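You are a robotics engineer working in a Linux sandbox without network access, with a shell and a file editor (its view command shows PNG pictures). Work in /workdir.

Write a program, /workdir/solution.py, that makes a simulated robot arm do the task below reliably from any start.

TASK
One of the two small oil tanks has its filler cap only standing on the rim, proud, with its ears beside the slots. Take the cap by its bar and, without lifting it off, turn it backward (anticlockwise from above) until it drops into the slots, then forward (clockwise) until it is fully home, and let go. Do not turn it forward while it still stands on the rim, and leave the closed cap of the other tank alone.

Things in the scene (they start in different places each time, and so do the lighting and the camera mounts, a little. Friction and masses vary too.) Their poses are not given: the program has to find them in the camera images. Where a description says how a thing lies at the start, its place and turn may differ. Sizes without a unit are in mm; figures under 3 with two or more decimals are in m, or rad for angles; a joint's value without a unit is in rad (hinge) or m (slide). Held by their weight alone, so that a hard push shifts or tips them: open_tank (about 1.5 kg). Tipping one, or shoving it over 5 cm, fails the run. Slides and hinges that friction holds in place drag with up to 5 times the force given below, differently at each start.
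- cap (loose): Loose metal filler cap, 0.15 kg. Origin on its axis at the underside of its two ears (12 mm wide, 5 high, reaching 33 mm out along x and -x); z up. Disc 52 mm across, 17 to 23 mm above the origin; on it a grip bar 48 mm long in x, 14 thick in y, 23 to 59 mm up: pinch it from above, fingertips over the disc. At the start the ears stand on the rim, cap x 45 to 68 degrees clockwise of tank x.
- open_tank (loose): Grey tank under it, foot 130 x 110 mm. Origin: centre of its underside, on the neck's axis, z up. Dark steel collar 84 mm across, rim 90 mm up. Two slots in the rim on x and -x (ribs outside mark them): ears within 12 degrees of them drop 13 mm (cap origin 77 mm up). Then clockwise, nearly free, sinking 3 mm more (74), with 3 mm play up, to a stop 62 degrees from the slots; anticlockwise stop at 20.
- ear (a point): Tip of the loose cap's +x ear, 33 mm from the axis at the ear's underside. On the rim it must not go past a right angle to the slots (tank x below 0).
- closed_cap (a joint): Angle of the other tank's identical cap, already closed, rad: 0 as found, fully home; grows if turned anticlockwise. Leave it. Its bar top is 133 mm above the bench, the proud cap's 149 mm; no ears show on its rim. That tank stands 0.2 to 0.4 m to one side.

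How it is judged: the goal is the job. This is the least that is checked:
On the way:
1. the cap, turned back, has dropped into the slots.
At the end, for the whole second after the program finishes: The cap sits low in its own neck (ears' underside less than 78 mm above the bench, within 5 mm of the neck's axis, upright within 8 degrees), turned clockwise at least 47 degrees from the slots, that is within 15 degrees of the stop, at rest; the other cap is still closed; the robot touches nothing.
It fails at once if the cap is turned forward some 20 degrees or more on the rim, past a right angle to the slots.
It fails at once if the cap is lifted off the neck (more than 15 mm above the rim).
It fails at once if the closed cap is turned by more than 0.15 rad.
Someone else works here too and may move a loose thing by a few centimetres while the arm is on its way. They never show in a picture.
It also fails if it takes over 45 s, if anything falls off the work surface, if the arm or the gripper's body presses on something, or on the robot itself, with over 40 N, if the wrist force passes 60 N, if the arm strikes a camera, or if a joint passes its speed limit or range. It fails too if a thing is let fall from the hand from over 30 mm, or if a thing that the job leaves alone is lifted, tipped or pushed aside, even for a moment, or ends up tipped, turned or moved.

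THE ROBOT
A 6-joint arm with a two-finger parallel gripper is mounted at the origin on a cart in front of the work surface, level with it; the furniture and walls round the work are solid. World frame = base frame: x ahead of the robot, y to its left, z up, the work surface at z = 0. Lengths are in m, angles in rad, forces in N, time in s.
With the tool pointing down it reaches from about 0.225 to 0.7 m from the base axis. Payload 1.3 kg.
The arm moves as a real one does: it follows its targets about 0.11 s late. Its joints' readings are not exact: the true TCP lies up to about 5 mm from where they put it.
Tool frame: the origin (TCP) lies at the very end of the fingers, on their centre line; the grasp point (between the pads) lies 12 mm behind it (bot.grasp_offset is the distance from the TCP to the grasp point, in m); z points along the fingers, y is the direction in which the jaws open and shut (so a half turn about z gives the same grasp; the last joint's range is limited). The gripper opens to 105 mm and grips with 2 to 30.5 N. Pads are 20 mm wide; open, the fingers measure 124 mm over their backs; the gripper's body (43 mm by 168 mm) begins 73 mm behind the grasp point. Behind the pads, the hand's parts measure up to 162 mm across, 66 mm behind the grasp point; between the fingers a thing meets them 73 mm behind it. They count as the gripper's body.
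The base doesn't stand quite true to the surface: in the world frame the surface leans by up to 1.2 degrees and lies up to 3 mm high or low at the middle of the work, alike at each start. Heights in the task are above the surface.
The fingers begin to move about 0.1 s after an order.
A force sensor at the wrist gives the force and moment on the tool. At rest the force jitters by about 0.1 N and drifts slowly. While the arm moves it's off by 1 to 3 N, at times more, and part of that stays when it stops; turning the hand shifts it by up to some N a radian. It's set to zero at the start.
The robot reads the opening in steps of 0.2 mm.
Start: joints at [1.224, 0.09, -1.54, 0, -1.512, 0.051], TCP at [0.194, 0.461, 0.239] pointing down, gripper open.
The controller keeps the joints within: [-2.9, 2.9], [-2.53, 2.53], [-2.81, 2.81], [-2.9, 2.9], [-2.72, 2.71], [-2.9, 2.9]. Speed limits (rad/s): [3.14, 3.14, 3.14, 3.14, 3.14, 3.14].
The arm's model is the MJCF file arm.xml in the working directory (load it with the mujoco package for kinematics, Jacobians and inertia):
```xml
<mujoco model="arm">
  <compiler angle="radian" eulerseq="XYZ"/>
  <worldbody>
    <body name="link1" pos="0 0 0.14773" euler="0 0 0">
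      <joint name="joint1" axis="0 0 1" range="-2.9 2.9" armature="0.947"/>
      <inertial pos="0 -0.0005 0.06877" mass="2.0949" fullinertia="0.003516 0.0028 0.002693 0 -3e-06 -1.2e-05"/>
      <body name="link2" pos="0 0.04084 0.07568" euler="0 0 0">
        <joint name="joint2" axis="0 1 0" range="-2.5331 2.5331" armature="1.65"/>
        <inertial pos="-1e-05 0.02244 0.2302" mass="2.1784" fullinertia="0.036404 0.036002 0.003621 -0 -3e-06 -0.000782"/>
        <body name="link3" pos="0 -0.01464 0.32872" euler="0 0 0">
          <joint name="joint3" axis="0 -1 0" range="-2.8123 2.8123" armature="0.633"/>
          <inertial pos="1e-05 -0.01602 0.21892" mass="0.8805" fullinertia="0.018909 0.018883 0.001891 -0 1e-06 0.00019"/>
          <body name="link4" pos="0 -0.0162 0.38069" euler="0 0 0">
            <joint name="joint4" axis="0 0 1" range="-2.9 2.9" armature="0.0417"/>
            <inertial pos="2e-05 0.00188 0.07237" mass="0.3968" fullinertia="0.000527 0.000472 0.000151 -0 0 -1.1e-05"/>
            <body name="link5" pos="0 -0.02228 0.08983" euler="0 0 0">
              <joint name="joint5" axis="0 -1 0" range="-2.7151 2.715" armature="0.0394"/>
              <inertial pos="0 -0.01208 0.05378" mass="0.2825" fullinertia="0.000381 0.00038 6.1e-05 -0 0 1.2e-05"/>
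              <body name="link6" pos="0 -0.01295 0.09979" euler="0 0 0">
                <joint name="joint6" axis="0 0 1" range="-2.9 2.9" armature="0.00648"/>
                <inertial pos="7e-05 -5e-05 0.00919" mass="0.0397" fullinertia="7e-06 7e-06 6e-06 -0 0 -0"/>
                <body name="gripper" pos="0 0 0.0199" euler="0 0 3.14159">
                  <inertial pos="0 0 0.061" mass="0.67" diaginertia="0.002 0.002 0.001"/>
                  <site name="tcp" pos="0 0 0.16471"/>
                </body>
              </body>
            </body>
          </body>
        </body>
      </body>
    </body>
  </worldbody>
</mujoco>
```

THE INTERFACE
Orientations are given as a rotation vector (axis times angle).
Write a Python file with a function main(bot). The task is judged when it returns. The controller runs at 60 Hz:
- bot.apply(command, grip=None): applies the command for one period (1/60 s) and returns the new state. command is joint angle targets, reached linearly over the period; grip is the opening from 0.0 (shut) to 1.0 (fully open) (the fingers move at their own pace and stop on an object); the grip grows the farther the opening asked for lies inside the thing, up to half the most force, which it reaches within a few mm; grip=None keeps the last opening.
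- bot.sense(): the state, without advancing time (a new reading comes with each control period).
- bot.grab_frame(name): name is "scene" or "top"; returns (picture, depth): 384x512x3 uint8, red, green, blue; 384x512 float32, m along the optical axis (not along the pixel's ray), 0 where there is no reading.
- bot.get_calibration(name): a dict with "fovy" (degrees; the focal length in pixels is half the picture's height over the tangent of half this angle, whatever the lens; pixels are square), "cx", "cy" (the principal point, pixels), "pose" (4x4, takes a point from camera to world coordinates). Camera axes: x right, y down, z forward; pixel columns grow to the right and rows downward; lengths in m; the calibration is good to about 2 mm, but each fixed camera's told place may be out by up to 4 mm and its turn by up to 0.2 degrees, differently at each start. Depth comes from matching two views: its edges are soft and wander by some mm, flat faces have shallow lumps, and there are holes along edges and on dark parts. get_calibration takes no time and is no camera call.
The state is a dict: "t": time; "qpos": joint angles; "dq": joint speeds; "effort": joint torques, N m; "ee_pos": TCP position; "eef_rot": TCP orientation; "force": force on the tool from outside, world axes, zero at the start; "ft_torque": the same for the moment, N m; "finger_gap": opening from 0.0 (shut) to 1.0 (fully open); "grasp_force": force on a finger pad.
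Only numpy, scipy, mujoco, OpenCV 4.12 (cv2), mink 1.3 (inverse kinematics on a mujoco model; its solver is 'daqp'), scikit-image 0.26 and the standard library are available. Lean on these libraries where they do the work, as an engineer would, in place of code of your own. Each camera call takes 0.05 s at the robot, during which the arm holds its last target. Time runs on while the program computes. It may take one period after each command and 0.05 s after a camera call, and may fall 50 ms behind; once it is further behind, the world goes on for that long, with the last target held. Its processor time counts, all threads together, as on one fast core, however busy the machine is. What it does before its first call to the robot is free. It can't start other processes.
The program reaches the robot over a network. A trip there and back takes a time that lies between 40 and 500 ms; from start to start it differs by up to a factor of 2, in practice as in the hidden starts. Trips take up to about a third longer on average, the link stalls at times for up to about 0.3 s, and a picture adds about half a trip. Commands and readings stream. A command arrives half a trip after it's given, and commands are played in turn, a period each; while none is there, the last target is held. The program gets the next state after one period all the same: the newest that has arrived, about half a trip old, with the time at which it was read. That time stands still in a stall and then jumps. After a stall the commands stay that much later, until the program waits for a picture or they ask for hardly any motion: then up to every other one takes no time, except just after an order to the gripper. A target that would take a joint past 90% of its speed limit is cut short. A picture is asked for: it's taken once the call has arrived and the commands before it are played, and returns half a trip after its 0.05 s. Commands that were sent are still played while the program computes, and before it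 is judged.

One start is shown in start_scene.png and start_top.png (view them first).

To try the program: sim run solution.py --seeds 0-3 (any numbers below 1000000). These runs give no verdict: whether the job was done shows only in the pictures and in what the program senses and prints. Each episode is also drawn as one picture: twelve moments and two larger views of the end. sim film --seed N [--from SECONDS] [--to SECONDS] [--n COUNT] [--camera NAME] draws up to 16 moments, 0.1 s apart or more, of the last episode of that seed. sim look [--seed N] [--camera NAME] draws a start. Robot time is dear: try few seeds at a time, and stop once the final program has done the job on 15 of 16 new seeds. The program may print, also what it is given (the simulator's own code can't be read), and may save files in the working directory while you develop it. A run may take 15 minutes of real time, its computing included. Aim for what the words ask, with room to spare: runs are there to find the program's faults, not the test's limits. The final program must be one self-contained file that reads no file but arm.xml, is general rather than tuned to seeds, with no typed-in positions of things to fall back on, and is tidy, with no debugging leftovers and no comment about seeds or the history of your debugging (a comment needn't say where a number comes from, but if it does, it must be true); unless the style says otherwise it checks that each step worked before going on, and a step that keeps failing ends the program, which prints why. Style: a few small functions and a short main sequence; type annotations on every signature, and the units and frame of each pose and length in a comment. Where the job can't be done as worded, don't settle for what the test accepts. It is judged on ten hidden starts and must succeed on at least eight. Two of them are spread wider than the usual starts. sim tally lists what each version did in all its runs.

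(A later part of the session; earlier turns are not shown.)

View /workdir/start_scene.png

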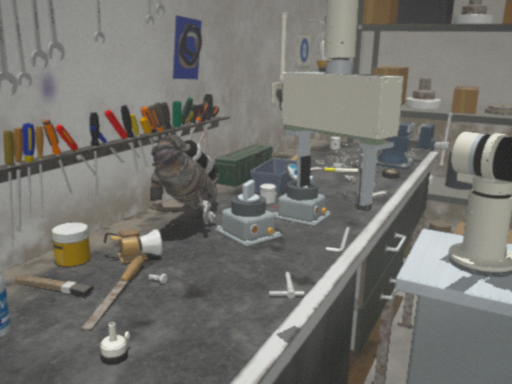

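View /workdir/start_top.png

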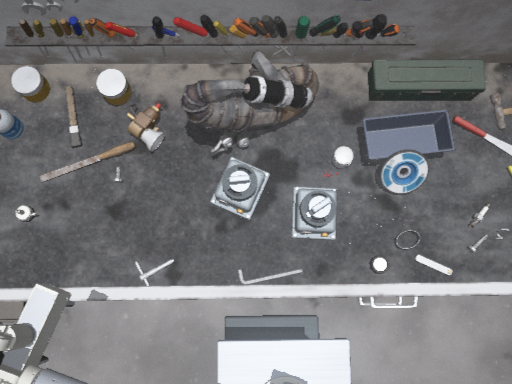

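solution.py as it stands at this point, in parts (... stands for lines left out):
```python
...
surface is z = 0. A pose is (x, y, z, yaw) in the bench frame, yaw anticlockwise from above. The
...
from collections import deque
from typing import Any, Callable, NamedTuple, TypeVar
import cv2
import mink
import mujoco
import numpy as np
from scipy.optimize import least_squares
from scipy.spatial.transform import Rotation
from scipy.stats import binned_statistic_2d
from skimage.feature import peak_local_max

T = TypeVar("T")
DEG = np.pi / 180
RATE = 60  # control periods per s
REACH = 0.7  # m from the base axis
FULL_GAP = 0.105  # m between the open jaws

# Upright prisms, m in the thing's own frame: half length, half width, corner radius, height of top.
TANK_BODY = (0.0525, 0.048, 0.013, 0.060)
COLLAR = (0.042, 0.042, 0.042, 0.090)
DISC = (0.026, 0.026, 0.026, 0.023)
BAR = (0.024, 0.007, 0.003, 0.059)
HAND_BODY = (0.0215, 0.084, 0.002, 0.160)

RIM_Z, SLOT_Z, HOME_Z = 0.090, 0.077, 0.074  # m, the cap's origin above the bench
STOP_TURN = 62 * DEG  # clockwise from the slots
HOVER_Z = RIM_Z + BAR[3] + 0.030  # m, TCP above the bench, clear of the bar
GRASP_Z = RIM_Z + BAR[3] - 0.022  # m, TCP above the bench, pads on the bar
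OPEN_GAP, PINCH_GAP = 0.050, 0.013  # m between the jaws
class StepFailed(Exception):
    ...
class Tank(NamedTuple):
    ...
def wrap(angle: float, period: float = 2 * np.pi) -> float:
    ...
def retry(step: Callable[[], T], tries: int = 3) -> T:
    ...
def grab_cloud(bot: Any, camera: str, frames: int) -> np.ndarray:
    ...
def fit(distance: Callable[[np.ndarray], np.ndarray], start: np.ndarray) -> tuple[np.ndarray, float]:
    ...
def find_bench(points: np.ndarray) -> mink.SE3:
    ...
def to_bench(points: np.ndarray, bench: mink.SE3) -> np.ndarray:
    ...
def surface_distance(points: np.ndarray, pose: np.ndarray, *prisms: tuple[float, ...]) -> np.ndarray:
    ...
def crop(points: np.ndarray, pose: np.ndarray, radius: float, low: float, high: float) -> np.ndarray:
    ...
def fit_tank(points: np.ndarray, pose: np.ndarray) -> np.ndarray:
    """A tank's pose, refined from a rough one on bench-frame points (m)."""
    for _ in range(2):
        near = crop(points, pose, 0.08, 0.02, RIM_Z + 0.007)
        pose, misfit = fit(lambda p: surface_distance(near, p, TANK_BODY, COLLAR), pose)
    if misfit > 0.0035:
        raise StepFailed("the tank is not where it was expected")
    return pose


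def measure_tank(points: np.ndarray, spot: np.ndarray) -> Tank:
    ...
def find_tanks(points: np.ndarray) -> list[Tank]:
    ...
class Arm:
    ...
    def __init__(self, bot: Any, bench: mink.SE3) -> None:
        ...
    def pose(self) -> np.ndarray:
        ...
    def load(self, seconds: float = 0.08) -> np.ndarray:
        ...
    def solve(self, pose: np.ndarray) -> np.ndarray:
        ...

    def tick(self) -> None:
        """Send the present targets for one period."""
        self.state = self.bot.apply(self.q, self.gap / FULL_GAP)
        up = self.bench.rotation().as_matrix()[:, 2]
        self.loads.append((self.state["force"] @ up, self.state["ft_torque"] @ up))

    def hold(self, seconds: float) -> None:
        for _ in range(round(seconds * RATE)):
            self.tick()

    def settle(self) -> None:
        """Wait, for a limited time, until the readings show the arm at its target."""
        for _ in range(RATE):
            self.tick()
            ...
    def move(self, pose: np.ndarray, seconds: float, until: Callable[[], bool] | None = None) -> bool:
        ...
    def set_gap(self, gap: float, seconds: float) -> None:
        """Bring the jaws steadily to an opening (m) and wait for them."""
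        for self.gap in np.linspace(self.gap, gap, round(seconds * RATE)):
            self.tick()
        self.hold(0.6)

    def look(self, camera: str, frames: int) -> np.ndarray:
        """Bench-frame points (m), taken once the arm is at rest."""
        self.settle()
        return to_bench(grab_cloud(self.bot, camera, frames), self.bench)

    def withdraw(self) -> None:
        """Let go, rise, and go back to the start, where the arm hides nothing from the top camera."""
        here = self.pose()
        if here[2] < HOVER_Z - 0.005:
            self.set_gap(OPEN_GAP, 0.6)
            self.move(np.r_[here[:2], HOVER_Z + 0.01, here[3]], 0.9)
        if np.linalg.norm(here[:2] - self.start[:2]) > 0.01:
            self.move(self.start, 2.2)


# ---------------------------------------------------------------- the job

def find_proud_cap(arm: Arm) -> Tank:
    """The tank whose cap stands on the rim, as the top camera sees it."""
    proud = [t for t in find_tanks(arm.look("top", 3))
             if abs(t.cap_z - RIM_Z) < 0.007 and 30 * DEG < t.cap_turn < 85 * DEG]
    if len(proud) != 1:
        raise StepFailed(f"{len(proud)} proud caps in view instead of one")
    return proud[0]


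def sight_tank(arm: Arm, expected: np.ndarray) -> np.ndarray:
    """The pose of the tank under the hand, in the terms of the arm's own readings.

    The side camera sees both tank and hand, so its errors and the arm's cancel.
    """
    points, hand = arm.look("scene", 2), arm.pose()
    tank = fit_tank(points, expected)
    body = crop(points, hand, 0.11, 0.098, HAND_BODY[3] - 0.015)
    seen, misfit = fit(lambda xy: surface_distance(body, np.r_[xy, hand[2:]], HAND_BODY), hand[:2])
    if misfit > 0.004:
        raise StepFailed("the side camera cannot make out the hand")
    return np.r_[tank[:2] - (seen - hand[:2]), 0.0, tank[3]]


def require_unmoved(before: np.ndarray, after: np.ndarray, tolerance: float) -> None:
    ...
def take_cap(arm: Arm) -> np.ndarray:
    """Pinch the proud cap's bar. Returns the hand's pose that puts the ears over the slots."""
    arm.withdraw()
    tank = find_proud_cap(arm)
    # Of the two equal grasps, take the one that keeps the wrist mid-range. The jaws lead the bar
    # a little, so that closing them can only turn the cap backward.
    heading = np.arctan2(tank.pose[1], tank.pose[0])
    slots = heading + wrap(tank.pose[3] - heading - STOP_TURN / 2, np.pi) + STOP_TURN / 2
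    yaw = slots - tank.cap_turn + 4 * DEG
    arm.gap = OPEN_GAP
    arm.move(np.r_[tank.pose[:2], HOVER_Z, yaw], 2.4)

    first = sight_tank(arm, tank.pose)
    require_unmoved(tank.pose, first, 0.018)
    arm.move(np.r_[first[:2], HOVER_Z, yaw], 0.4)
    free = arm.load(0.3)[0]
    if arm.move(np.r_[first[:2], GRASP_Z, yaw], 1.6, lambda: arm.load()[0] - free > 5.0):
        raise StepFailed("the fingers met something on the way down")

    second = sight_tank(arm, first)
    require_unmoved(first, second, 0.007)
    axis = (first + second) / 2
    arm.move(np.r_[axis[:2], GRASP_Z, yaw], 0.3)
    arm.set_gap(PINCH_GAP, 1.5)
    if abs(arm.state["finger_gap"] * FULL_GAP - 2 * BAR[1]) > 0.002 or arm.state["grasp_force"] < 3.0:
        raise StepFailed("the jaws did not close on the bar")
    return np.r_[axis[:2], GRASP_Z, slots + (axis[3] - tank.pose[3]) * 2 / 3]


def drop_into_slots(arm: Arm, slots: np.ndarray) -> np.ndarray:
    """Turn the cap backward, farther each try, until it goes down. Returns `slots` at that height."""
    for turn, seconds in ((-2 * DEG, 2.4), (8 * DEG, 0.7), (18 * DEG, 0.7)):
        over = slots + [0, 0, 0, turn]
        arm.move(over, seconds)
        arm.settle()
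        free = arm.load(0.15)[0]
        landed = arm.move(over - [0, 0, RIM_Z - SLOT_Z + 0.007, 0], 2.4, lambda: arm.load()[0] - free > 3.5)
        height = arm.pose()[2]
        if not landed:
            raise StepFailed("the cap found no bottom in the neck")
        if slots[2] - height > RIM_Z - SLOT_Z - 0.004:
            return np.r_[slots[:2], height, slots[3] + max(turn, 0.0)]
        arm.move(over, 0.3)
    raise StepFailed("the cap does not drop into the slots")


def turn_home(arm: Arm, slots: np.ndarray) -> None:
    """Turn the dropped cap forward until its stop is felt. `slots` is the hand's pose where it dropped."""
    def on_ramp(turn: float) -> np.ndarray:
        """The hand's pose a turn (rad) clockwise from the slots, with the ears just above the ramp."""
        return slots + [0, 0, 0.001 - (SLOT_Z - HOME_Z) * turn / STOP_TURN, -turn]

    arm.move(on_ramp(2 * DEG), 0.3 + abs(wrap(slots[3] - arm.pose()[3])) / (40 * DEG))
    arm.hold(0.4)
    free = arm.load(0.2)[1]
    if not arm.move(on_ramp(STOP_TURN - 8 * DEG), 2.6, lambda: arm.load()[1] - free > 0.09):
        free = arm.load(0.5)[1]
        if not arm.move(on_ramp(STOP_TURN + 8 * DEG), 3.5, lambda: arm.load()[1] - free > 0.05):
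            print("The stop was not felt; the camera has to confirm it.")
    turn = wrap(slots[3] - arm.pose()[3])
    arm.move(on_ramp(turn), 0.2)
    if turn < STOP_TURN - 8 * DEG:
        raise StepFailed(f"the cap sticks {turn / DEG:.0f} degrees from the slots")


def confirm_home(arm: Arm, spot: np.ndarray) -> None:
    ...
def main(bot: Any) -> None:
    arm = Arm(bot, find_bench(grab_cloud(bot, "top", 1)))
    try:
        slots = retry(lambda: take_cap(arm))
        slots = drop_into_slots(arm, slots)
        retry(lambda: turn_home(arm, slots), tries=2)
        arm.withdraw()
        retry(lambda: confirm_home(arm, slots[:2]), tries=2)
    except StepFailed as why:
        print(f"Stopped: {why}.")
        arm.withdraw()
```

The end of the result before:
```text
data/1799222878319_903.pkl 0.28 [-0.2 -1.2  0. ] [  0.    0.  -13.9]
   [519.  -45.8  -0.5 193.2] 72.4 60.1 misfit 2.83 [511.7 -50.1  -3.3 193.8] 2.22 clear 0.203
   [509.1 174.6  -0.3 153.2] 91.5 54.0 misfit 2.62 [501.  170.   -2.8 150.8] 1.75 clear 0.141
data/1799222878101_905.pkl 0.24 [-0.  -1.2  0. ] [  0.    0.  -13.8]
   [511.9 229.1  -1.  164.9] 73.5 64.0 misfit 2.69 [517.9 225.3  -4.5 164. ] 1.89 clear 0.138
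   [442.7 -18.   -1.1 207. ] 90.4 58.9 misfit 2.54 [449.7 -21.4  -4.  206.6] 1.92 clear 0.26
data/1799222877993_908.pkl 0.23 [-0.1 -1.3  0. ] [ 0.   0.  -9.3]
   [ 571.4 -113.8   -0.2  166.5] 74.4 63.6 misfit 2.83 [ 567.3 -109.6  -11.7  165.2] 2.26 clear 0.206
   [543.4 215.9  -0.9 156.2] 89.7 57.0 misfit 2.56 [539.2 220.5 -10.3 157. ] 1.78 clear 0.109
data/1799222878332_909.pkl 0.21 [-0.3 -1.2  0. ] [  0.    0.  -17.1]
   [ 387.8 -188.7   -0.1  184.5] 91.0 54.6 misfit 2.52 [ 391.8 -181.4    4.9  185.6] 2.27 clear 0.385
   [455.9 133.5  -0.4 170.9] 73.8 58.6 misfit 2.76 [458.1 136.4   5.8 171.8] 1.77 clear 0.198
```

```bash
cd /workdir; cat > dev.py <<'E'
import numpy as np, pickle, os, types, sys
S=types.ModuleType('S'); sys.modules['S']=S; exec(compile(open('solution.py').read(),'solution.py','exec'),S.__dict__)
np.set_printoptions(suppress=True,precision=1,linewidth=200)
L={'log':[],'frames':[],'tag':''}; U=np.array([1e3,1e3,1e3,57.3])
def spy(name,fmt):
    f=getattr(S,name)
    def g(arm,*a):
        old=L['tag']; L['tag']=name
        try: r=f(arm,*a)
        finally: L['tag']=old
        print('%.1f'%arm.state['t'],name,fmt(r)); return r
    setattr(S,name,g)
spy('find_proud_cap',lambda t:(t.pose*U,round(t.cap_z*1e3,1),round(t.cap_turn*57.3,1)))
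for n in('sight_tank','take_cap','drop_into_slots'): spy(n,lambda r:r*U)
spy('turn_home',lambda r:'')
mt=S.measure_tank
def m2(*a):
    L['last']=mt(*a); return L['last']
S.measure_tank=m2
tick=S.Arm.tick
def t2(self):
    tick(self); L['log'].append((L['tag'],self.q,self.gap,self.pose(),self.loads[-1],self.state))
S.Arm.tick=t2
def main(bot):
    class B:
        def __getattr__(s,n): return getattr(bot,n)
        def grab_frame(s,n):
            r=bot.grab_frame(n); L['frames'].append((n,*r,bot.sense())); return r
    L['cal']={n:bot.get_calibration(n) for n in('top','scene')}
    try: S.main(B())
    finally:
        print('end tank',L['last'].pose*U); del L['last']
        touch=[s['finger_gap']*105 for t,q,g,p,l,s in L['log'] if t=='take_cap' and s['grasp_force']>0.03]
        os.makedirs('logs',exist_ok=True); fn='logs/%d.pkl'%round(L['cal']['top']['pose'][0,3]*1e5)
        print('first touch gap',np.round(touch[:1],1),fn); pickle.dump(L,open(fn,'wb'))
E
sim run dev.py --seeds 2-5
```

```text
seed 2: ran (27.48 s, 0.52 s of it while the program computed)
  peaks (forces smoothed over 0.04 s; joint_speed as a share of its limit): {'wrist_N': 6.62, 'joint_speed': 0.45}
  printed:
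    0.3 find_proud_cap (array([543.2, 216.1,  -1.4, 156.6]), np.float64(89.7), np.float64(56.7))
    3.9 sight_tank [540.5 216.    0.  156.9]
    6.8 sight_tank [539.1 216.2   0.  157.1]
    9.6 take_cap [539.8 216.1 127.  -23.2]
    14.8 drop_into_slots [539.8 216.1 114.  -23.2]
    20.6 turn_home 
    The cap is home: 73 mm up, 59 degrees from the slots.
    end tank [545.8 217.8  -0.5 155.8]
    first touch gap [19.5] logs/25228.pkl
seed 3: ran (28.09 s, 0.52 s of it while the program computed)
  peaks (forces smoothed over 0.04 s; joint_speed as a share of its limit): {'wrist_N': 12.44, 'joint_speed': 0.39}
  printed:
    0.4 find_proud_cap (array([ 387.8, -188.7,   -0.2,  183.7]), np.float64(90.7), np.float64(53.1))
    4.2 sight_tank [ 386.7 -183.     0.   184.4]
    7.3 sight_tank [ 385.9 -182.5    0.   185.8]
    10.4 take_cap [ 386.3 -182.8  127.     4.6]
    15.1 drop_into_slots [ 386.3 -182.8  114.     4.6]
    20.9 turn_home 
    The cap is home: 75 mm up, 55 degrees from the slots.
    end tank [ 388.5 -188.4    0.6  182.7]
    first touch gap [17.6] logs/26786.pkl
seed 4: ran (28.15 s, 0.47 s of it while the program computed)
  peaks (forces smoothed over 0.04 s; joint_speed as a share of its limit): {'wrist_N': 8.6, 'joint_speed': 0.41}
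  printed:
    0.4 find_proud_cap (array([486.7,  82. ,  -1.4, 155.7]), np.float64(88.7), np.float64(56.3))
    4.3 sight_tank [489.7  81.4   0.  156.9]
    7.4 sight_tank [489.2  81.5   0.  156.2]
    10.3 take_cap [489.4  81.4 127.  -23.7]
    15.0 drop_into_slots [489.4  81.4 113.7 -23.7]
    21.0 turn_home 
    The cap is home: 73 mm up, 59 degrees from the slots.
    end tank [487.6  82.6  -1.3 155. ]
    first touch gap [16.] logs/27014.pkl
seed 5: ran (27.32 s, 0.3 s of it while the program computed)
  peaks (forces smoothed over 0.04 s; joint_speed as a share of its limit): {'wrist_N': 13.12, 'joint_speed': 0.32}
  printed:
    0.4 find_proud_cap (array([421.6, -72.1,  -0.7, 168.5]), np.float64(89.7), np.float64(61.9))
    4.2 sight_tank [423.5 -70.4   0.  168.2]
    7.3 sight_tank [419.4 -71.8   0.  167.1]
    10.2 take_cap [421.5 -71.1 127.  -12.1]
    14.9 drop_into_slots [421.5 -71.1 113.9 -12.1]
    20.2 turn_home 
    The cap is home: 75 mm up, 61 degrees from the slots.
    end tank [422.4 -72.2  -0.4 168.5]
    first touch gap [19.] logs/24333.pkl
seed 2 drawn, picture: /workdir/pics/film_10_2.png
seed 3 drawn, picture: /workdir/pics/film_10_3.png
seed 4 drawn, picture: /workdir/pics/film_10_4.png
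seed 5 drawn, picture: /workdir/pics/film_10_5.png
4 run
```

```bash
cd /workdir; cat > plot.py <<'E'
import pickle,sys,numpy as np,cv2
rows=[]
for f in sys.argv[1:]:
    L=pickle.load(open(f,'rb')); G=[x for x in L['log'] if x[0] in('drop_into_slots','turn_home')]
    k=L['log'].index(G[0]) if False else [i for i,x in enumerate(L['log']) if x[0]=='drop_into_slots'][0]
    G=L['log'][k-130:k+len(G)+90]
    W,H=1500,330; im=np.full((H,W,3),255,np.uint8)
    sm=lambda a:np.convolve(a-a[:15].mean(),np.ones(5)/5,'same')
    yaw=np.degrees(np.unwrap([x[3][3] for x in G])); z=np.array([x[3][2] for x in G])*1e3
    Fz=sm(np.array([x[4][0] for x in G])); Mz=sm(np.array([x[4][1] for x in G]))
    for v in range(-3,4): cv2.line(im,(0,H//2-v*50),(W,H//2-v*50),(220,220,220) if v else (120,120,120))
    for i in range(0,len(G),60): cv2.line(im,(int(i*W/len(G)),0),(int(i*W/len(G)),H),(235,235,235))
    for a,c in(((yaw-yaw.max()+62)/20,(0,150,0)),((z-z[0])/5,(0,0,0)),(Fz/3,(255,0,0)),(Mz/.05,(0,0,255))):
        cv2.polylines(im,[np.c_[np.arange(len(a))*W/len(a),H//2-a*50].astype(np.int32)],False,c)
    cv2.putText(im,f+' per div: yaw 20deg green, z 5mm black, Fz 3N blue, Mz .05 red',(5,15),0,.5,(0,0,0))
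    rows.append(im)
cv2.imwrite('v.png',np.vstack(rows))
E
python3 plot.py logs/25228.pkl logs/26786.pkl logs/27014.pkl logs/24333.pkl
```

View /workdir/v.png

View /workdir/pics/film_10_3.png

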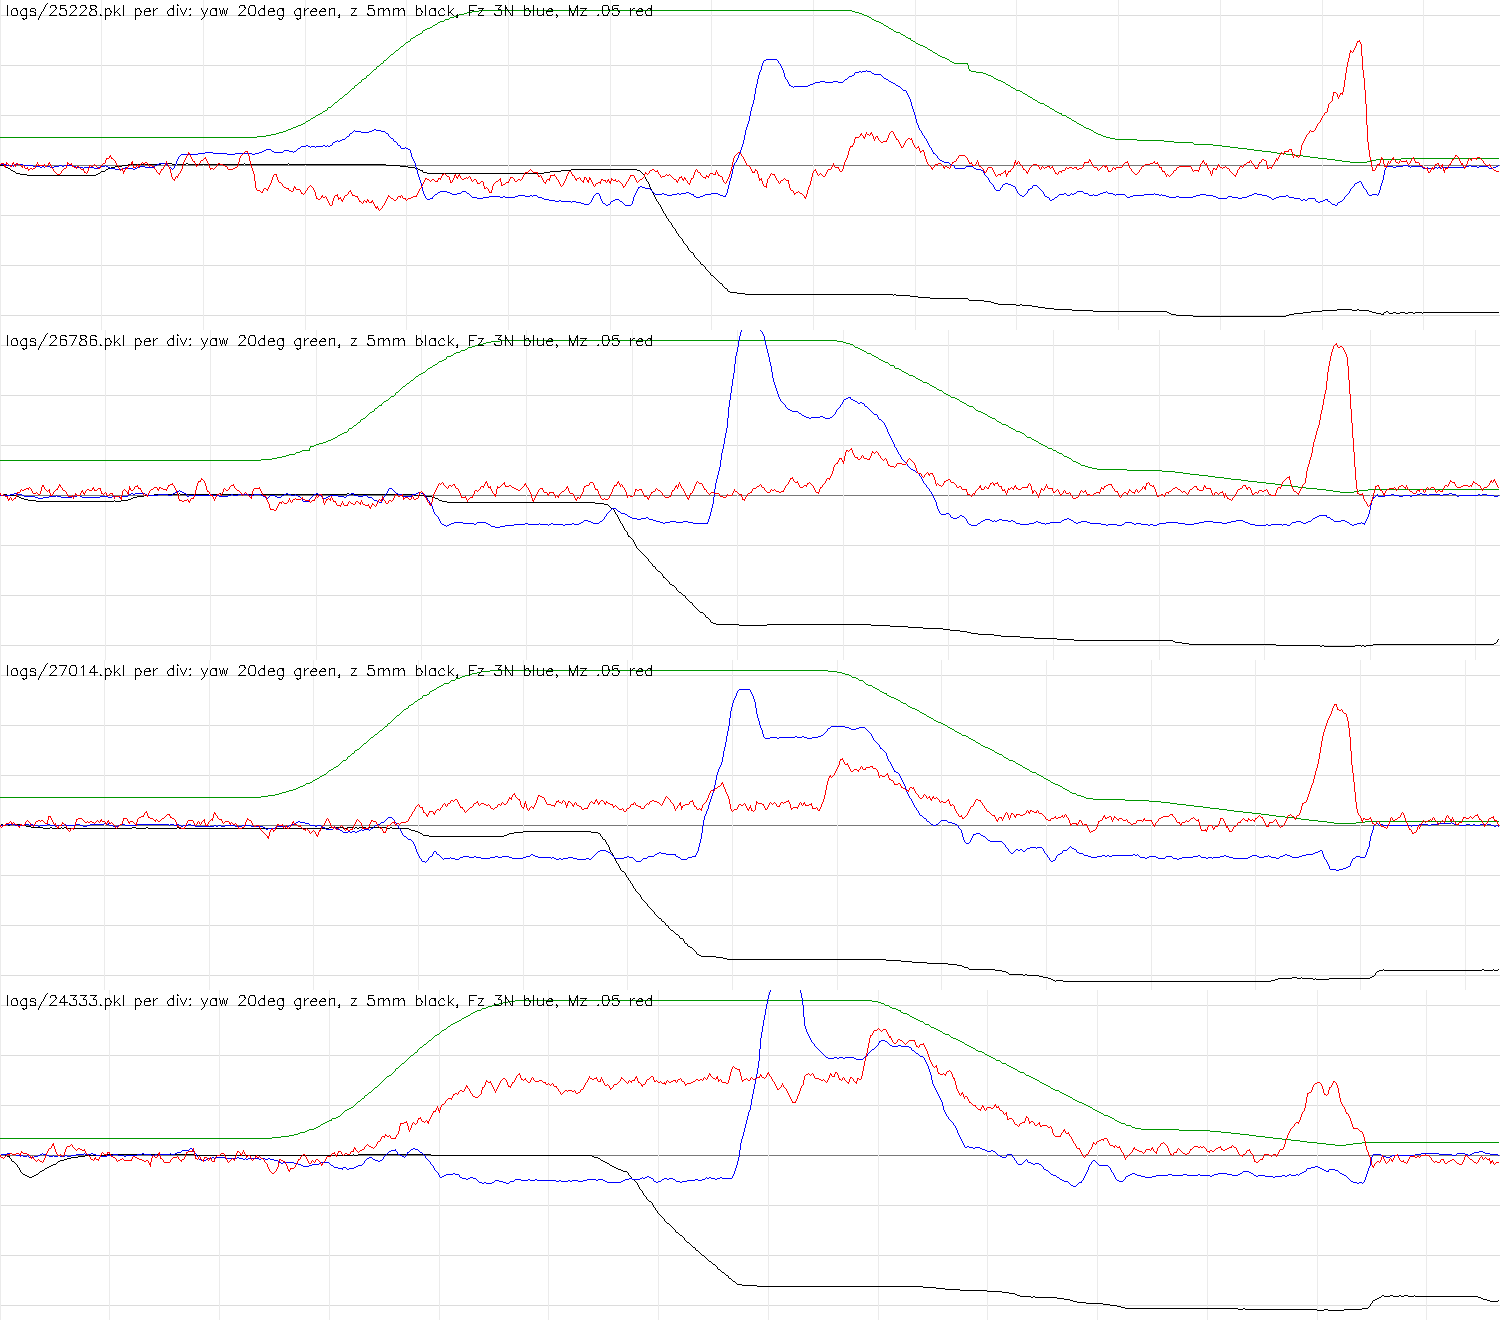

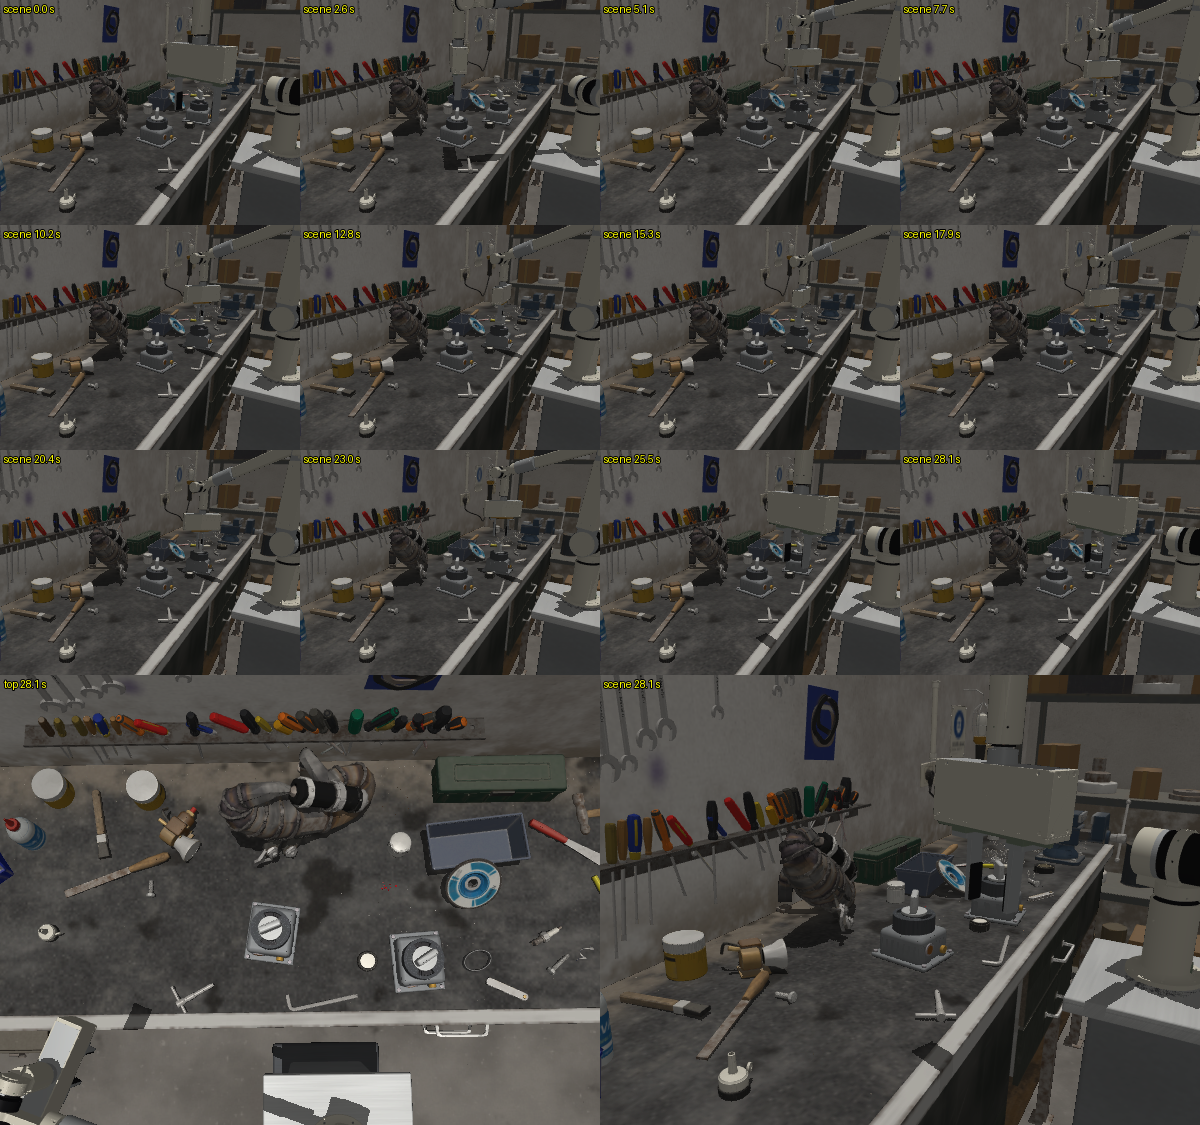

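```bash
cd /workdir; cat > off2.py <<'E'
import pickle,glob,time,numpy as np, solution as S
np.set_printoptions(suppress=True,precision=1,linewidth=200)
class B:
    def __init__(s,L): s.L=L; s.i=0
    def get_calibration(s,n): return s.L['cal'][n]
    def grab_frame(s,n): f=s.L['frames'][s.i]; assert f[0]==n; s.i+=1; return f[1:3]
of=S.fit
def fit(d,s):
    x,m=of(d,s); r=abs(d(x)); print('(%d %.2f %.2f)'%(len(r),r.mean()*1e3,np.median(r)*1e3),end=''); return x,m
om=S.measure_tank
def mt(P,sp):
    print('  ',sp*1e3,end=' ')
    try: t=om(P,sp); print(' OK %.1f %.1f'%(t.cap_z*1e3,t.cap_turn*57.3)); return t
    except S.StepFailed as e: print(e); raise
for f in sorted(glob.glob('logs/*')):
    L=pickle.load(open(f,'rb')); b=B(L); S.fit=of
    bench=S.find_bench(S.grab_cloud(b,'top',1)); S.fit=fit; S.measure_tank=mt; print(f)
    T=S.find_tanks(S.to_bench(S.grab_cloud(b,'top',3),bench)); t=max(T,key=lambda t:t.cap_z)
    for k in range(2):
        P=S.to_bench(S.grab_cloud(b,'scene',2),bench); st=L['frames'][b.i-1][3]
        class A:
            bench=bench; state=st
            look=lambda s,*a:P
            pose=lambda s:S.Arm.pose(s)
        print(S.sight_tank(A(),t.pose)*1e3)
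E
OMP_NUM_THREADS=1 python3 off2.py
```

```text
logs/24333.pkl
   [422. -74.] (1126 1.98 1.80)(4101 2.73 2.27)(4098 2.71 2.26) OK 89.7 61.9
   [482. 138.] (1180 1.89 1.59)(4596 2.75 2.15)(4599 2.75 2.15) OK 74.5 58.7
   [ 570. -310.] no grip bar there
   [726. -38.] (1382 3.86 3.23)(1553 6.27 4.14)(3072 6.98 5.42)the tank is not where it was expected
(2693 2.16 1.56)(2655 2.15 1.61)(2484 2.14 1.76)[ 423.5  -70.6    0.  2935.2]
(2666 2.04 1.51)(2673 2.06 1.56)(2428 2.18 1.84)[ 419.4  -71.8    0.  2915.3]
logs/25228.pkl
   [ 570. -114.] (1273 1.94 1.64)(4560 2.88 2.26)(4542 2.86 2.24) OK 73.3 63.1
   [542. 218.] (1117 1.94 1.57)(4026 2.60 2.00)(4020 2.56 1.96) OK 89.7 56.7
   [ 570. -302.] no grip bar there
   [726. -34.] (1318 3.75 3.10)(1619 7.18 4.12)(3086 6.82 4.86)the tank is not where it was expected
(3626 2.25 1.36)(3847 1.79 1.24)(3839 1.50 1.18)[ 540.7  216.     0.  2738.4]
(3556 2.13 1.39)(3793 1.75 1.28)(3670 1.56 1.16)[ 539.1  216.2    0.  2740.8]
logs/26786.pkl
   [ 390. -190.] (1151 1.84 1.61)(4117 2.56 2.04)(4121 2.56 2.04) OK 90.7 53.1
   [458. 134.] (1269 1.89 1.63)(4630 2.81 2.22)(4628 2.81 2.22) OK 74.0 57.4
   [ 570. -314.] no grip bar there
   [726. -38.] (1376 3.83 3.11)(1557 6.30 3.84)(2906 6.15 4.55)the tank is not where it was expected
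(2285 2.26 1.78)(2208 2.19 1.82)(2232 2.29 1.80)[ 386.7 -183.     0.  3218.6]
(2327 2.18 1.63)(2254 2.14 1.65)(2136 2.18 1.63)[ 385.9 -182.5    0.  3242.4]
logs/27014.pkl
   [482. -86.] (1370 1.96 1.69)(4809 2.89 2.30)(4806 2.88 2.30) OK 73.4 60.8
   [486.  82.] (1052 1.98 1.77)(4323 2.59 2.07)(4323 2.54 2.06) OK 88.7 56.3
   [ 562. -306.] no grip bar there
   [726. -42.] (1436 3.68 3.03)(1534 5.73 3.91)(3094 6.78 5.06)the tank is not where it was expected
(3199 1.86 1.22)(3216 1.89 1.32)(3081 1.87 1.48)[ 489.7   81.2    0.  2738.6]
(3204 1.85 1.29)(3233 1.91 1.39)(2875 1.82 1.48)[ 489.2   81.5    0.  2726.9]
```

```bash
cd /workdir; python3 - <<'E'
s=open('solution.py').read()
def rep(a,b):
    global s
    assert s.count(a)==1,a
    s=s.replace(a,b)
rep('''FULL_GAP = 0.105  # m between the open jaws
''','''FULL_GAP = 0.105  # m between the open jaws
TIME_LIMIT = 45.0  # s
MAX_MISFIT = 0.0045  # m, mean distance of depth points from a shape they belong to
''')
rep('misfit > 0.0035','misfit > MAX_MISFIT'); rep('misfit > 0.004:','misfit > MAX_MISFIT:')
rep('''        for self.gap in np.linspace(self.gap, gap, round(seconds * RATE)):
            self.tick()
''','''        for opening in np.linspace(self.gap, gap, round(seconds * RATE)):
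            self.gap = opening
            self.tick()
''')
rep('''    def hold(self, seconds: float) -> None:
''','''    def hold(self, seconds: float) -> None:
        """Keep the present targets."""
''')
a=s.index('    def withdraw'); b=s.index('# ---------------------------------------------------------------- the job')
s=s[:a]+'''    def let_go(self) -> None:
        """Open the jaws and rise clear of the cap."""
        if self.gap < OPEN_GAP:
            self.set_gap(OPEN_GAP, 0.5)
        x, y, z, yaw = self.pose()
        if z < HOVER_Z - 0.005:
            self.move(np.array([x, y, HOVER_Z + 0.01, yaw]), 0.9)

    def stand_aside(self) -> None:
        """Go back to the start, where the arm hides nothing from the top camera."""
        self.let_go()
        if np.linalg.norm(self.pose()[:2] - self.start[:2]) > 0.01:
            self.move(self.start, 2.0)


'''+s[b:]
rep('''    arm.withdraw()
    tank = find_proud_cap(arm)''','''    arm.stand_aside()
    tank = find_proud_cap(arm)''')
rep('''    return np.r_[axis[:2], GRASP_Z, slots + (axis[3] - tank.pose[3]) * 2 / 3]''','''    return np.r_[axis[:2], GRASP_Z, slots + np.mean([tank.pose[3], first[3], second[3]]) - tank.pose[3]]''')
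rep('arm.set_gap(PINCH_GAP, 1.5)','arm.set_gap(PINCH_GAP, 1.2)')
rep('(-2 * DEG, 2.4)','(-2 * DEG, 2.0)')
a=s.index('def turn_home')
s=s[:a]+'''def feel_for_stop(arm: Arm, slots: np.ndarray) -> None:
    """Turn the cap forward until it resists. `slots` is the hand's pose with the cap down in them."""
    def on_ramp(turn: float) -> np.ndarray:
        """The hand's pose a turn (rad) clockwise from the slots, with the ears just above their ramp."""
        return slots + [0, 0, 0.001 - (SLOT_Z - HOME_Z) * turn / STOP_TURN, -turn]

    arm.move(on_ramp(2 * DEG), 0.3 + abs(wrap(slots[3] - arm.pose()[3])) / (50 * DEG))
    arm.hold(0.4)
    free = arm.load(0.2)[1]
    if not arm.move(on_ramp(STOP_TURN - 8 * DEG), 2.4, lambda: arm.load()[1] - free > 0.12):
        # The tank itself turns under a small moment, so creep up to the stop.
        free = arm.load(0.5)[1]
        arm.move(on_ramp(STOP_TURN + 8 * DEG), 3.5, lambda: arm.load()[1] - free > 0.05)
    arm.move(on_ramp(wrap(slots[3] - arm.pose()[3])), 0.2)


def turn_home(arm: Arm, slots: np.ndarray) -> None:
    """Turn the dropped cap to its stop, and check its turn against the tank while still holding it."""
    for _ in range(2):
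        feel_for_stop(arm, slots)
        tank = fit_tank(arm.look("scene", 2), np.r_[slots[:2], 0.0, slots[3]])
        turn = wrap(tank[3] - arm.pose()[3])
        if abs(turn - STOP_TURN) < 6 * DEG:
            return
        slots = np.r_[slots[:3], tank[3]]
    raise StepFailed(f"the cap sticks {turn / DEG:.0f} degrees from the slots")


def confirm_home(arm: Arm, spot: np.ndarray) -> None:
    """Check from above that the cap near a spot (x, y, m, bench frame) has stayed down at its stop."""
    arm.stand_aside()
    tank = measure_tank(arm.look("top", 3), spot)
    found = f"{tank.cap_z * 1000:.0f} mm up, {tank.cap_turn / DEG:.0f} degrees from the slots"
    if abs(tank.cap_z - HOME_Z) > 0.004 or abs(tank.cap_turn - STOP_TURN) > 10 * DEG:
        raise StepFailed(f"the cap does not look home: {found}")
    print(f"The cap is home: {found}.")


def main(bot: Any) -> None:
    arm = Arm(bot, find_bench(grab_cloud(bot, "top", 1)))
    try:
        slots = retry(lambda: take_cap(arm))
        slots = drop_into_slots(arm, slots)
        turn_home(arm, slots)
        arm.let_go()
        if arm.state["t"] < TIME_LIMIT - 8.0:
            retry(lambda: confirm_home(arm, slots[:2]), tries=2)
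        else:
            print("The cap was turned home and let go; no time is left for a last look.")
    except StepFailed as why:
        print(f"Stopped: {why}.")
        arm.let_go()
'''
open('solution.py','w').write(s)
d=open('dev.py').read()
d=d.replace("spy('turn_home',lambda r:'')","""spy('turn_home',lambda r:'')
ft=S.fit_tank
def f2(p,g):
    r=ft(p,g)
    if L['tag']=='turn_home': print('held turn %.1f'%(57.3*S.wrap(r[3]-L['log'][-1][3][3])),'tank twist %.1f'%(57.3*(r[3]-g[3])))
    return r
S.fit_tank=f2""")
open('dev.py','w').write(d)
E
sim run dev.py --seeds 6-9
```

```text
seed 6: ran (27.84 s, 0.45 s of it while the program computed)
  peaks (forces smoothed over 0.04 s; joint_speed as a share of its limit): {'wrist_N': 9.23, 'joint_speed': 0.37}
  printed:
    0.3 find_proud_cap (array([442.3,  67.9,  -1.4, 172.8]), np.float64(89.7), np.float64(69.3))
    4.3 sight_tank [437.1  67.5   0.  173.2]
    7.4 sight_tank [438.9  68.4   0.  172.4]
    10.0 take_cap [438.   67.9 127.   -7.2]
    14.2 drop_into_slots [438.   67.9 114.2  -7.2]
    held turn 61.5 tank twist -0.9
    20.5 turn_home 
    The cap is home: 74 mm up, 65 degrees from the slots.
    end tank [442.1  67.7  -0.6 171.3]
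    first touch gap [16.] logs/25201.pkl
seed 7: ran (26.72 s, 0.42 s of it while the program computed)
  peaks (forces smoothed over 0.04 s; joint_speed as a share of its limit): {'wrist_N': 7.57, 'joint_speed': 0.37}
  printed:
    0.3 find_proud_cap (array([ 453.9, -101.8,   -0.7,  163.7]), np.float64(91.1), np.float64(60.3))
    3.9 sight_tank [ 446.1 -101.2    0.   164.1]
    6.9 sight_tank [ 449.4 -101.2    0.   163.9]
    9.5 take_cap [ 447.7 -101.2  127.   -16.1]
    13.9 drop_into_slots [ 447.7 -101.2  114.2  -16.1]
    held turn 60.3 tank twist 0.0
    19.6 turn_home 
    The cap is home: 75 mm up, 60 degrees from the slots.
    end tank [ 454.3 -102.4   -0.4  163.8]
    first touch gap [20.] logs/27021.pkl
seed 8: ran (26.94 s, 0.42 s of it while the program computed)
  peaks (forces smoothed over 0.04 s; joint_speed as a share of its limit): {'wrist_N': 9.12, 'joint_speed': 0.31}
  printed:
    0.4 find_proud_cap (array([423.1, 191.2,  -0.3, 196.1]), np.float64(90.3), np.float64(63.9))
    4.2 sight_tank [425.6 192.7   0.  197.3]
    7.3 sight_tank [426.  193.    0.  198.2]
    9.9 take_cap [425.8 192.9 127.   17.2]
    14.4 drop_into_slots [425.8 192.9 113.5  17.2]
    held turn 59.3 tank twist 0.3
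    19.9 turn_home 
    The cap is home: 74 mm up, 60 degrees from the slots.
    end tank [423.7 192.    0.2 195.6]
    first touch gap [20.4] logs/24246.pkl
seed 9: ran (26.52 s, 0.28 s of it while the program computed)
  peaks (forces smoothed over 0.04 s; joint_speed as a share of its limit): {'wrist_N': 7.85, 'joint_speed': 0.33}
  printed:
    0.3 find_proud_cap (array([577.9, -39.5,  -1. , 197.2]), np.float64(89.0), np.float64(69.6))
    3.9 sight_tank [573.1 -36.7   0.  194.7]
    6.9 sight_tank [572.2 -37.1   0.  194.9]
    9.5 take_cap [572.7 -36.9 127.   15.6]
    13.8 drop_into_slots [572.7 -36.9 113.8  15.6]
    held turn 59.7 tank twist -0.5
    19.5 turn_home 
    The cap is home: 73 mm up, 61 degrees from the slots.
    end tank [580.3 -38.2  -0.2 196.9]
    first touch gap [22.3] logs/23975.pkl
seed 6 drawn, picture: /workdir/pics/film_14_6.png
seed 7 drawn, picture: /workdir/pics/film_14_7.png
seed 8 drawn, picture: /workdir/pics/film_14_8.png
seed 9 drawn, picture: /workdir/pics/film_14_9.png
4 run
```

```bash
cd /workdir; python3 plot.py logs/25201.pkl logs/27021.pkl logs/24246.pkl logs/23975.pkl; cat > diff.py <<'E'
import pickle,glob,numpy as np,cv2
from scipy import ndimage as ni
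for f in sorted(glob.glob('logs/*')):
    L=pickle.load(open(f,'rb')); T=[x[2] for x in L['frames'] if x[0]=='top']
    a,b=[np.where((np.array(t)>0).all(0),np.mean(t,0),np.nan) for t in (T[:3],T[-3:])]
    m=ni.binary_opening(abs(a-b)>.012,iterations=1); l,n=ni.label(m)
    print(f,[(int((l==i).sum()),tuple(np.round(ni.center_of_mass(l==i)).astype(int).tolist())) for i in range(1,n+1) if (l==i).sum()>15])
E
python3 diff.py
```

View /workdir/v.png

View /workdir/pics/film_14_9.png

```text
logs/23975.pkl [(21, (144, 320)), (29, (149, 300)), (230, (160, 317)), (20, (183, 333)), (16, (188, 317)), (61, (320, 36)), (98, (328, 13)), (20, (340, 19)), (77, (342, 30)), (65, (363, 18)), (19, (369, 28))]
logs/24246.pkl [(299, (228, 207)), (37, (296, 57)), (32, (335, 32)), (95, (346, 8)), (31, (357, 28)), (41, (380, 11))]
logs/24333.pkl [(281, (227, 324)), (20, (293, 60)), (40, (330, 34)), (82, (340, 13)), (63, (338, 293)), (90, (354, 25)), (33, (373, 16))]
logs/25201.pkl [(181, (209, 258)), (59, (219, 260)), (36, (284, 57)), (46, (318, 23)), (44, (329, 4)), (103, (340, 16)), (38, (363, 5)), (19, (367, 36)), (20, (368, 14))]
logs/25228.pkl [(17, (158, 192)), (168, (169, 197)), (88, (179, 200)), (24, (200, 214)), (18, (292, 60)), (51, (330, 35)), (83, (341, 13)), (43, (351, 33)), (16, (352, 19)), (21, (374, 13)), (22, (377, 21))]
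logs/26786.pkl [(48, (231, 370)), (209, (239, 379)), (76, (331, 35)), (90, (341, 12)), (31, (353, 31)), (88, (378, 22))]
logs/27014.pkl [(225, (204, 254)), (63, (310, 55)), (67, (350, 22)), (50, (363, 4)), (78, (373, 19))]
logs/27021.pkl [(219, (203, 328)), (53, (214, 332)), (59, (295, 49)), (39, (331, 288)), (30, (332, 275)), (60, (334, 16)), (16, (350, 2)), (98, (358, 11)), (19, (378, 2))]
```

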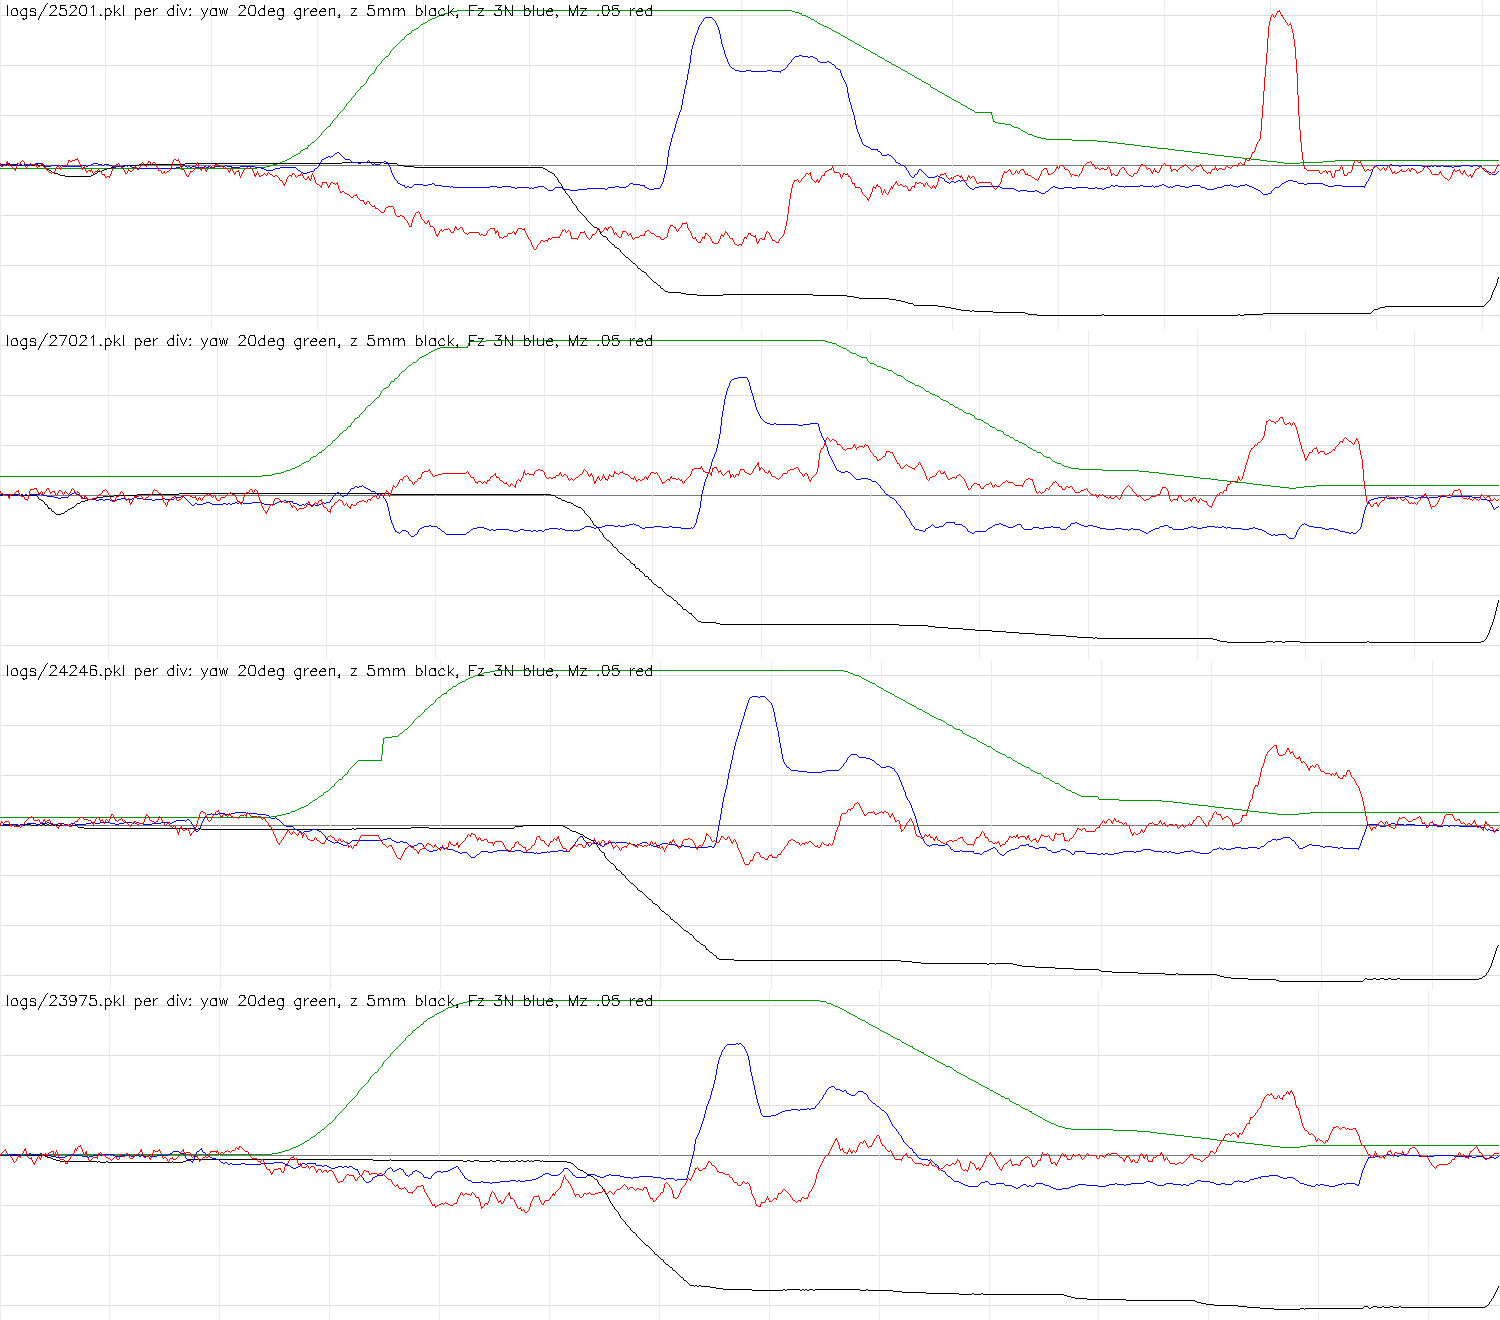

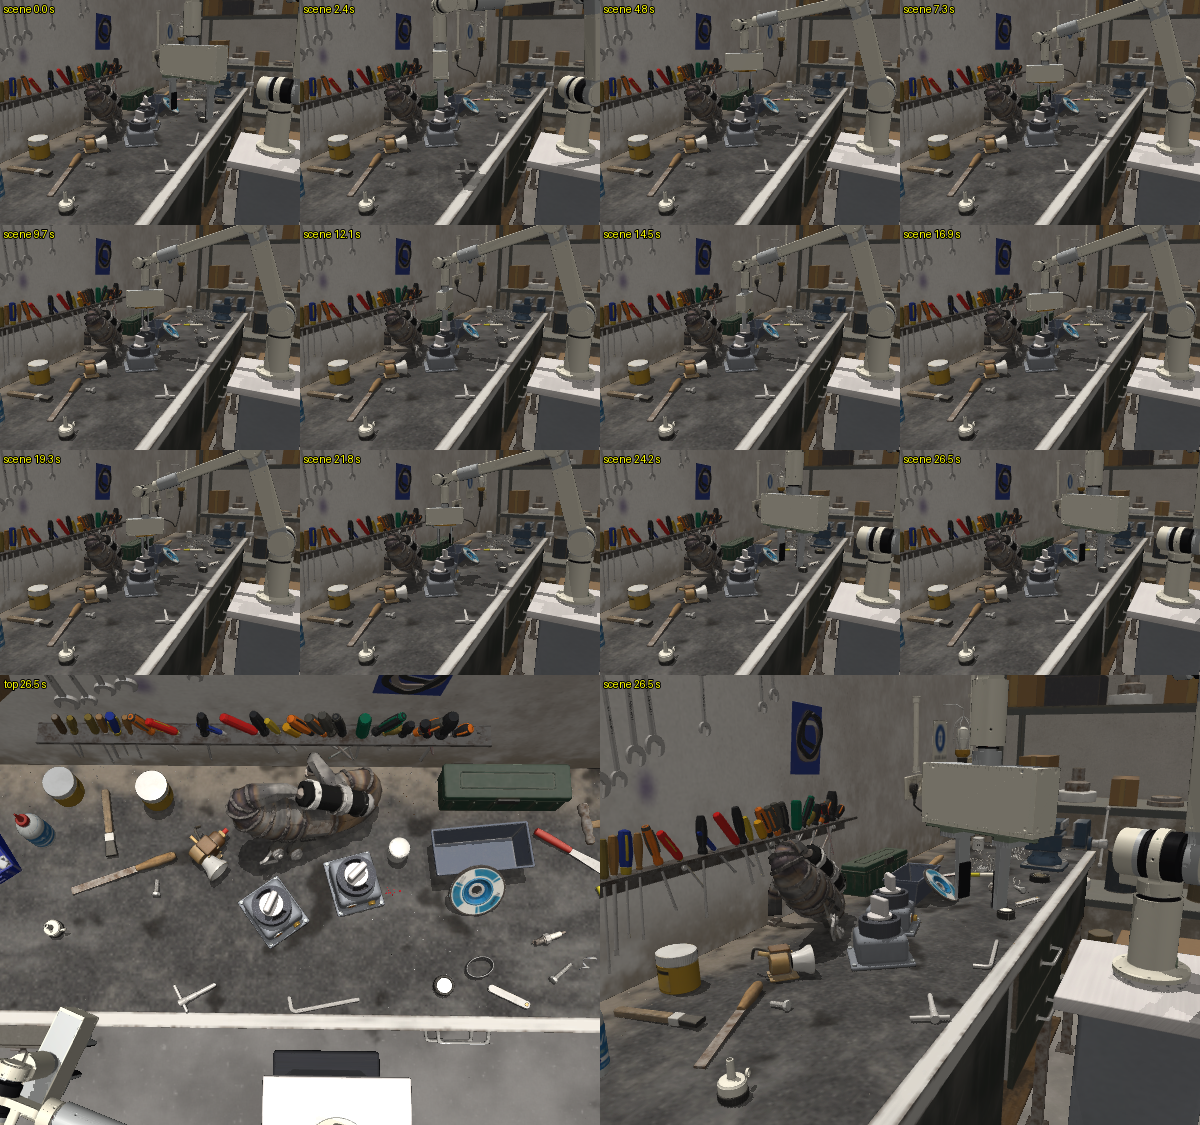

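```bash
cd /workdir; sed -i 's/free > 0.12)/free > 0.15)/' solution.py
cat dev.py > fault1.py; cat >> fault1.py <<'E'
# first survey 35 mm stale; slots believed 20 degrees short
fp=S.find_proud_cap; N=[0]
def fp2(arm):
    t=fp(arm); N[0]+=1
    return t._replace(pose=t.pose+[-.025,.025,0,.1]) if N[0]==1 else t
S.find_proud_cap=fp2
tc=S.take_cap
S.take_cap=lambda arm: tc(arm)-[0,0,0,np.radians(17)]
E
cat dev.py > fault2.py; cat >> fault2.py <<'E'
# first side sighting stale, so that a finger comes down on the bar
st=S.sight_tank; N=[0]
def st2(arm,e):
    r=st(arm,e); N[0]+=1
    if N[0]==1:
        y=arm.pose()[3]; r=r+.029*np.array([-np.sin(y),np.cos(y),0,0])
    return r
S.sight_tank=st2
ru=S.require_unmoved
S.require_unmoved=lambda *a: None if N[0]==1 else ru(*a)
E
sim run fault1.py --seeds 10; sim run fault2.py --seeds 11
```

```text
seed 10: ran (34.8 s, 0.57 s of it while the program computed)
  peaks (forces smoothed over 0.04 s; joint_speed as a share of its limit): {'wrist_N': 7.15, 'joint_speed': 0.53}
  printed:
    0.3 find_proud_cap (array([440.9, 256.2,  -0.8, 160. ]), np.float64(90.1), np.float64(52.2))
    3.9 sight_tank [441.2 252.2   0.  160.8]
    Trying again: the tank has been moved
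    6.9 find_proud_cap (array([440.9, 255.6,  -0.6, 159.4]), np.float64(90.0), np.float64(52.8))
    10.6 sight_tank [438.9 251.5   0.  160.6]
    13.5 sight_tank [438.2 251.5   0.  161.2]
    16.1 take_cap [438.5 251.5 127.  -19.6]
    22.7 drop_into_slots [438.5 251.5 113.6 -28.6]
    held turn 62.1 tank twist 6.9
    27.7 turn_home 
    The cap is home: 74 mm up, 61 degrees from the slots.
    end tank [439.2 255.5  -0.7 157.2]
    first touch gap [19.] logs/25573.pkl
seed 10 drawn, picture: /workdir/pics/film_15_10.png
1 run
seed 11: ran (37.16 s, 0.71 s of it while the program computed)
  peaks (forces smoothed over 0.04 s; joint_speed as a share of its limit): {'wrist_N': 21.39, 'joint_speed': 0.51}
  printed:
    0.3 find_proud_cap (array([445.6, 165.7,  -1. , 155.8]), np.float64(90.3), np.float64(61.6))
    4.2 sight_tank [448.8 165.1   0.  153.2]
    Trying again: the fingers met something on the way down
    9.7 find_proud_cap (array([445.9, 165.1,  -0.9, 155.5]), np.float64(89.9), np.float64(59.8))
    13.4 sight_tank [448.9 165.2   0.  152.9]
    16.5 sight_tank [448.2 164.7   0.  153.3]
    19.1 take_cap [448.6 165.  127.  -26.1]
    23.4 drop_into_slots [448.6 165.  113.7 -26.1]
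    held turn 61.7 tank twist -1.7
    29.8 turn_home 
    The cap is home: 75 mm up, 65 degrees from the slots.
    end tank [446.1 165.2  -0.5 154.2]
    first touch gap [50.] logs/24595.pkl
seed 11 drawn, picture: /workdir/pics/film_16_11.png
1 run
```

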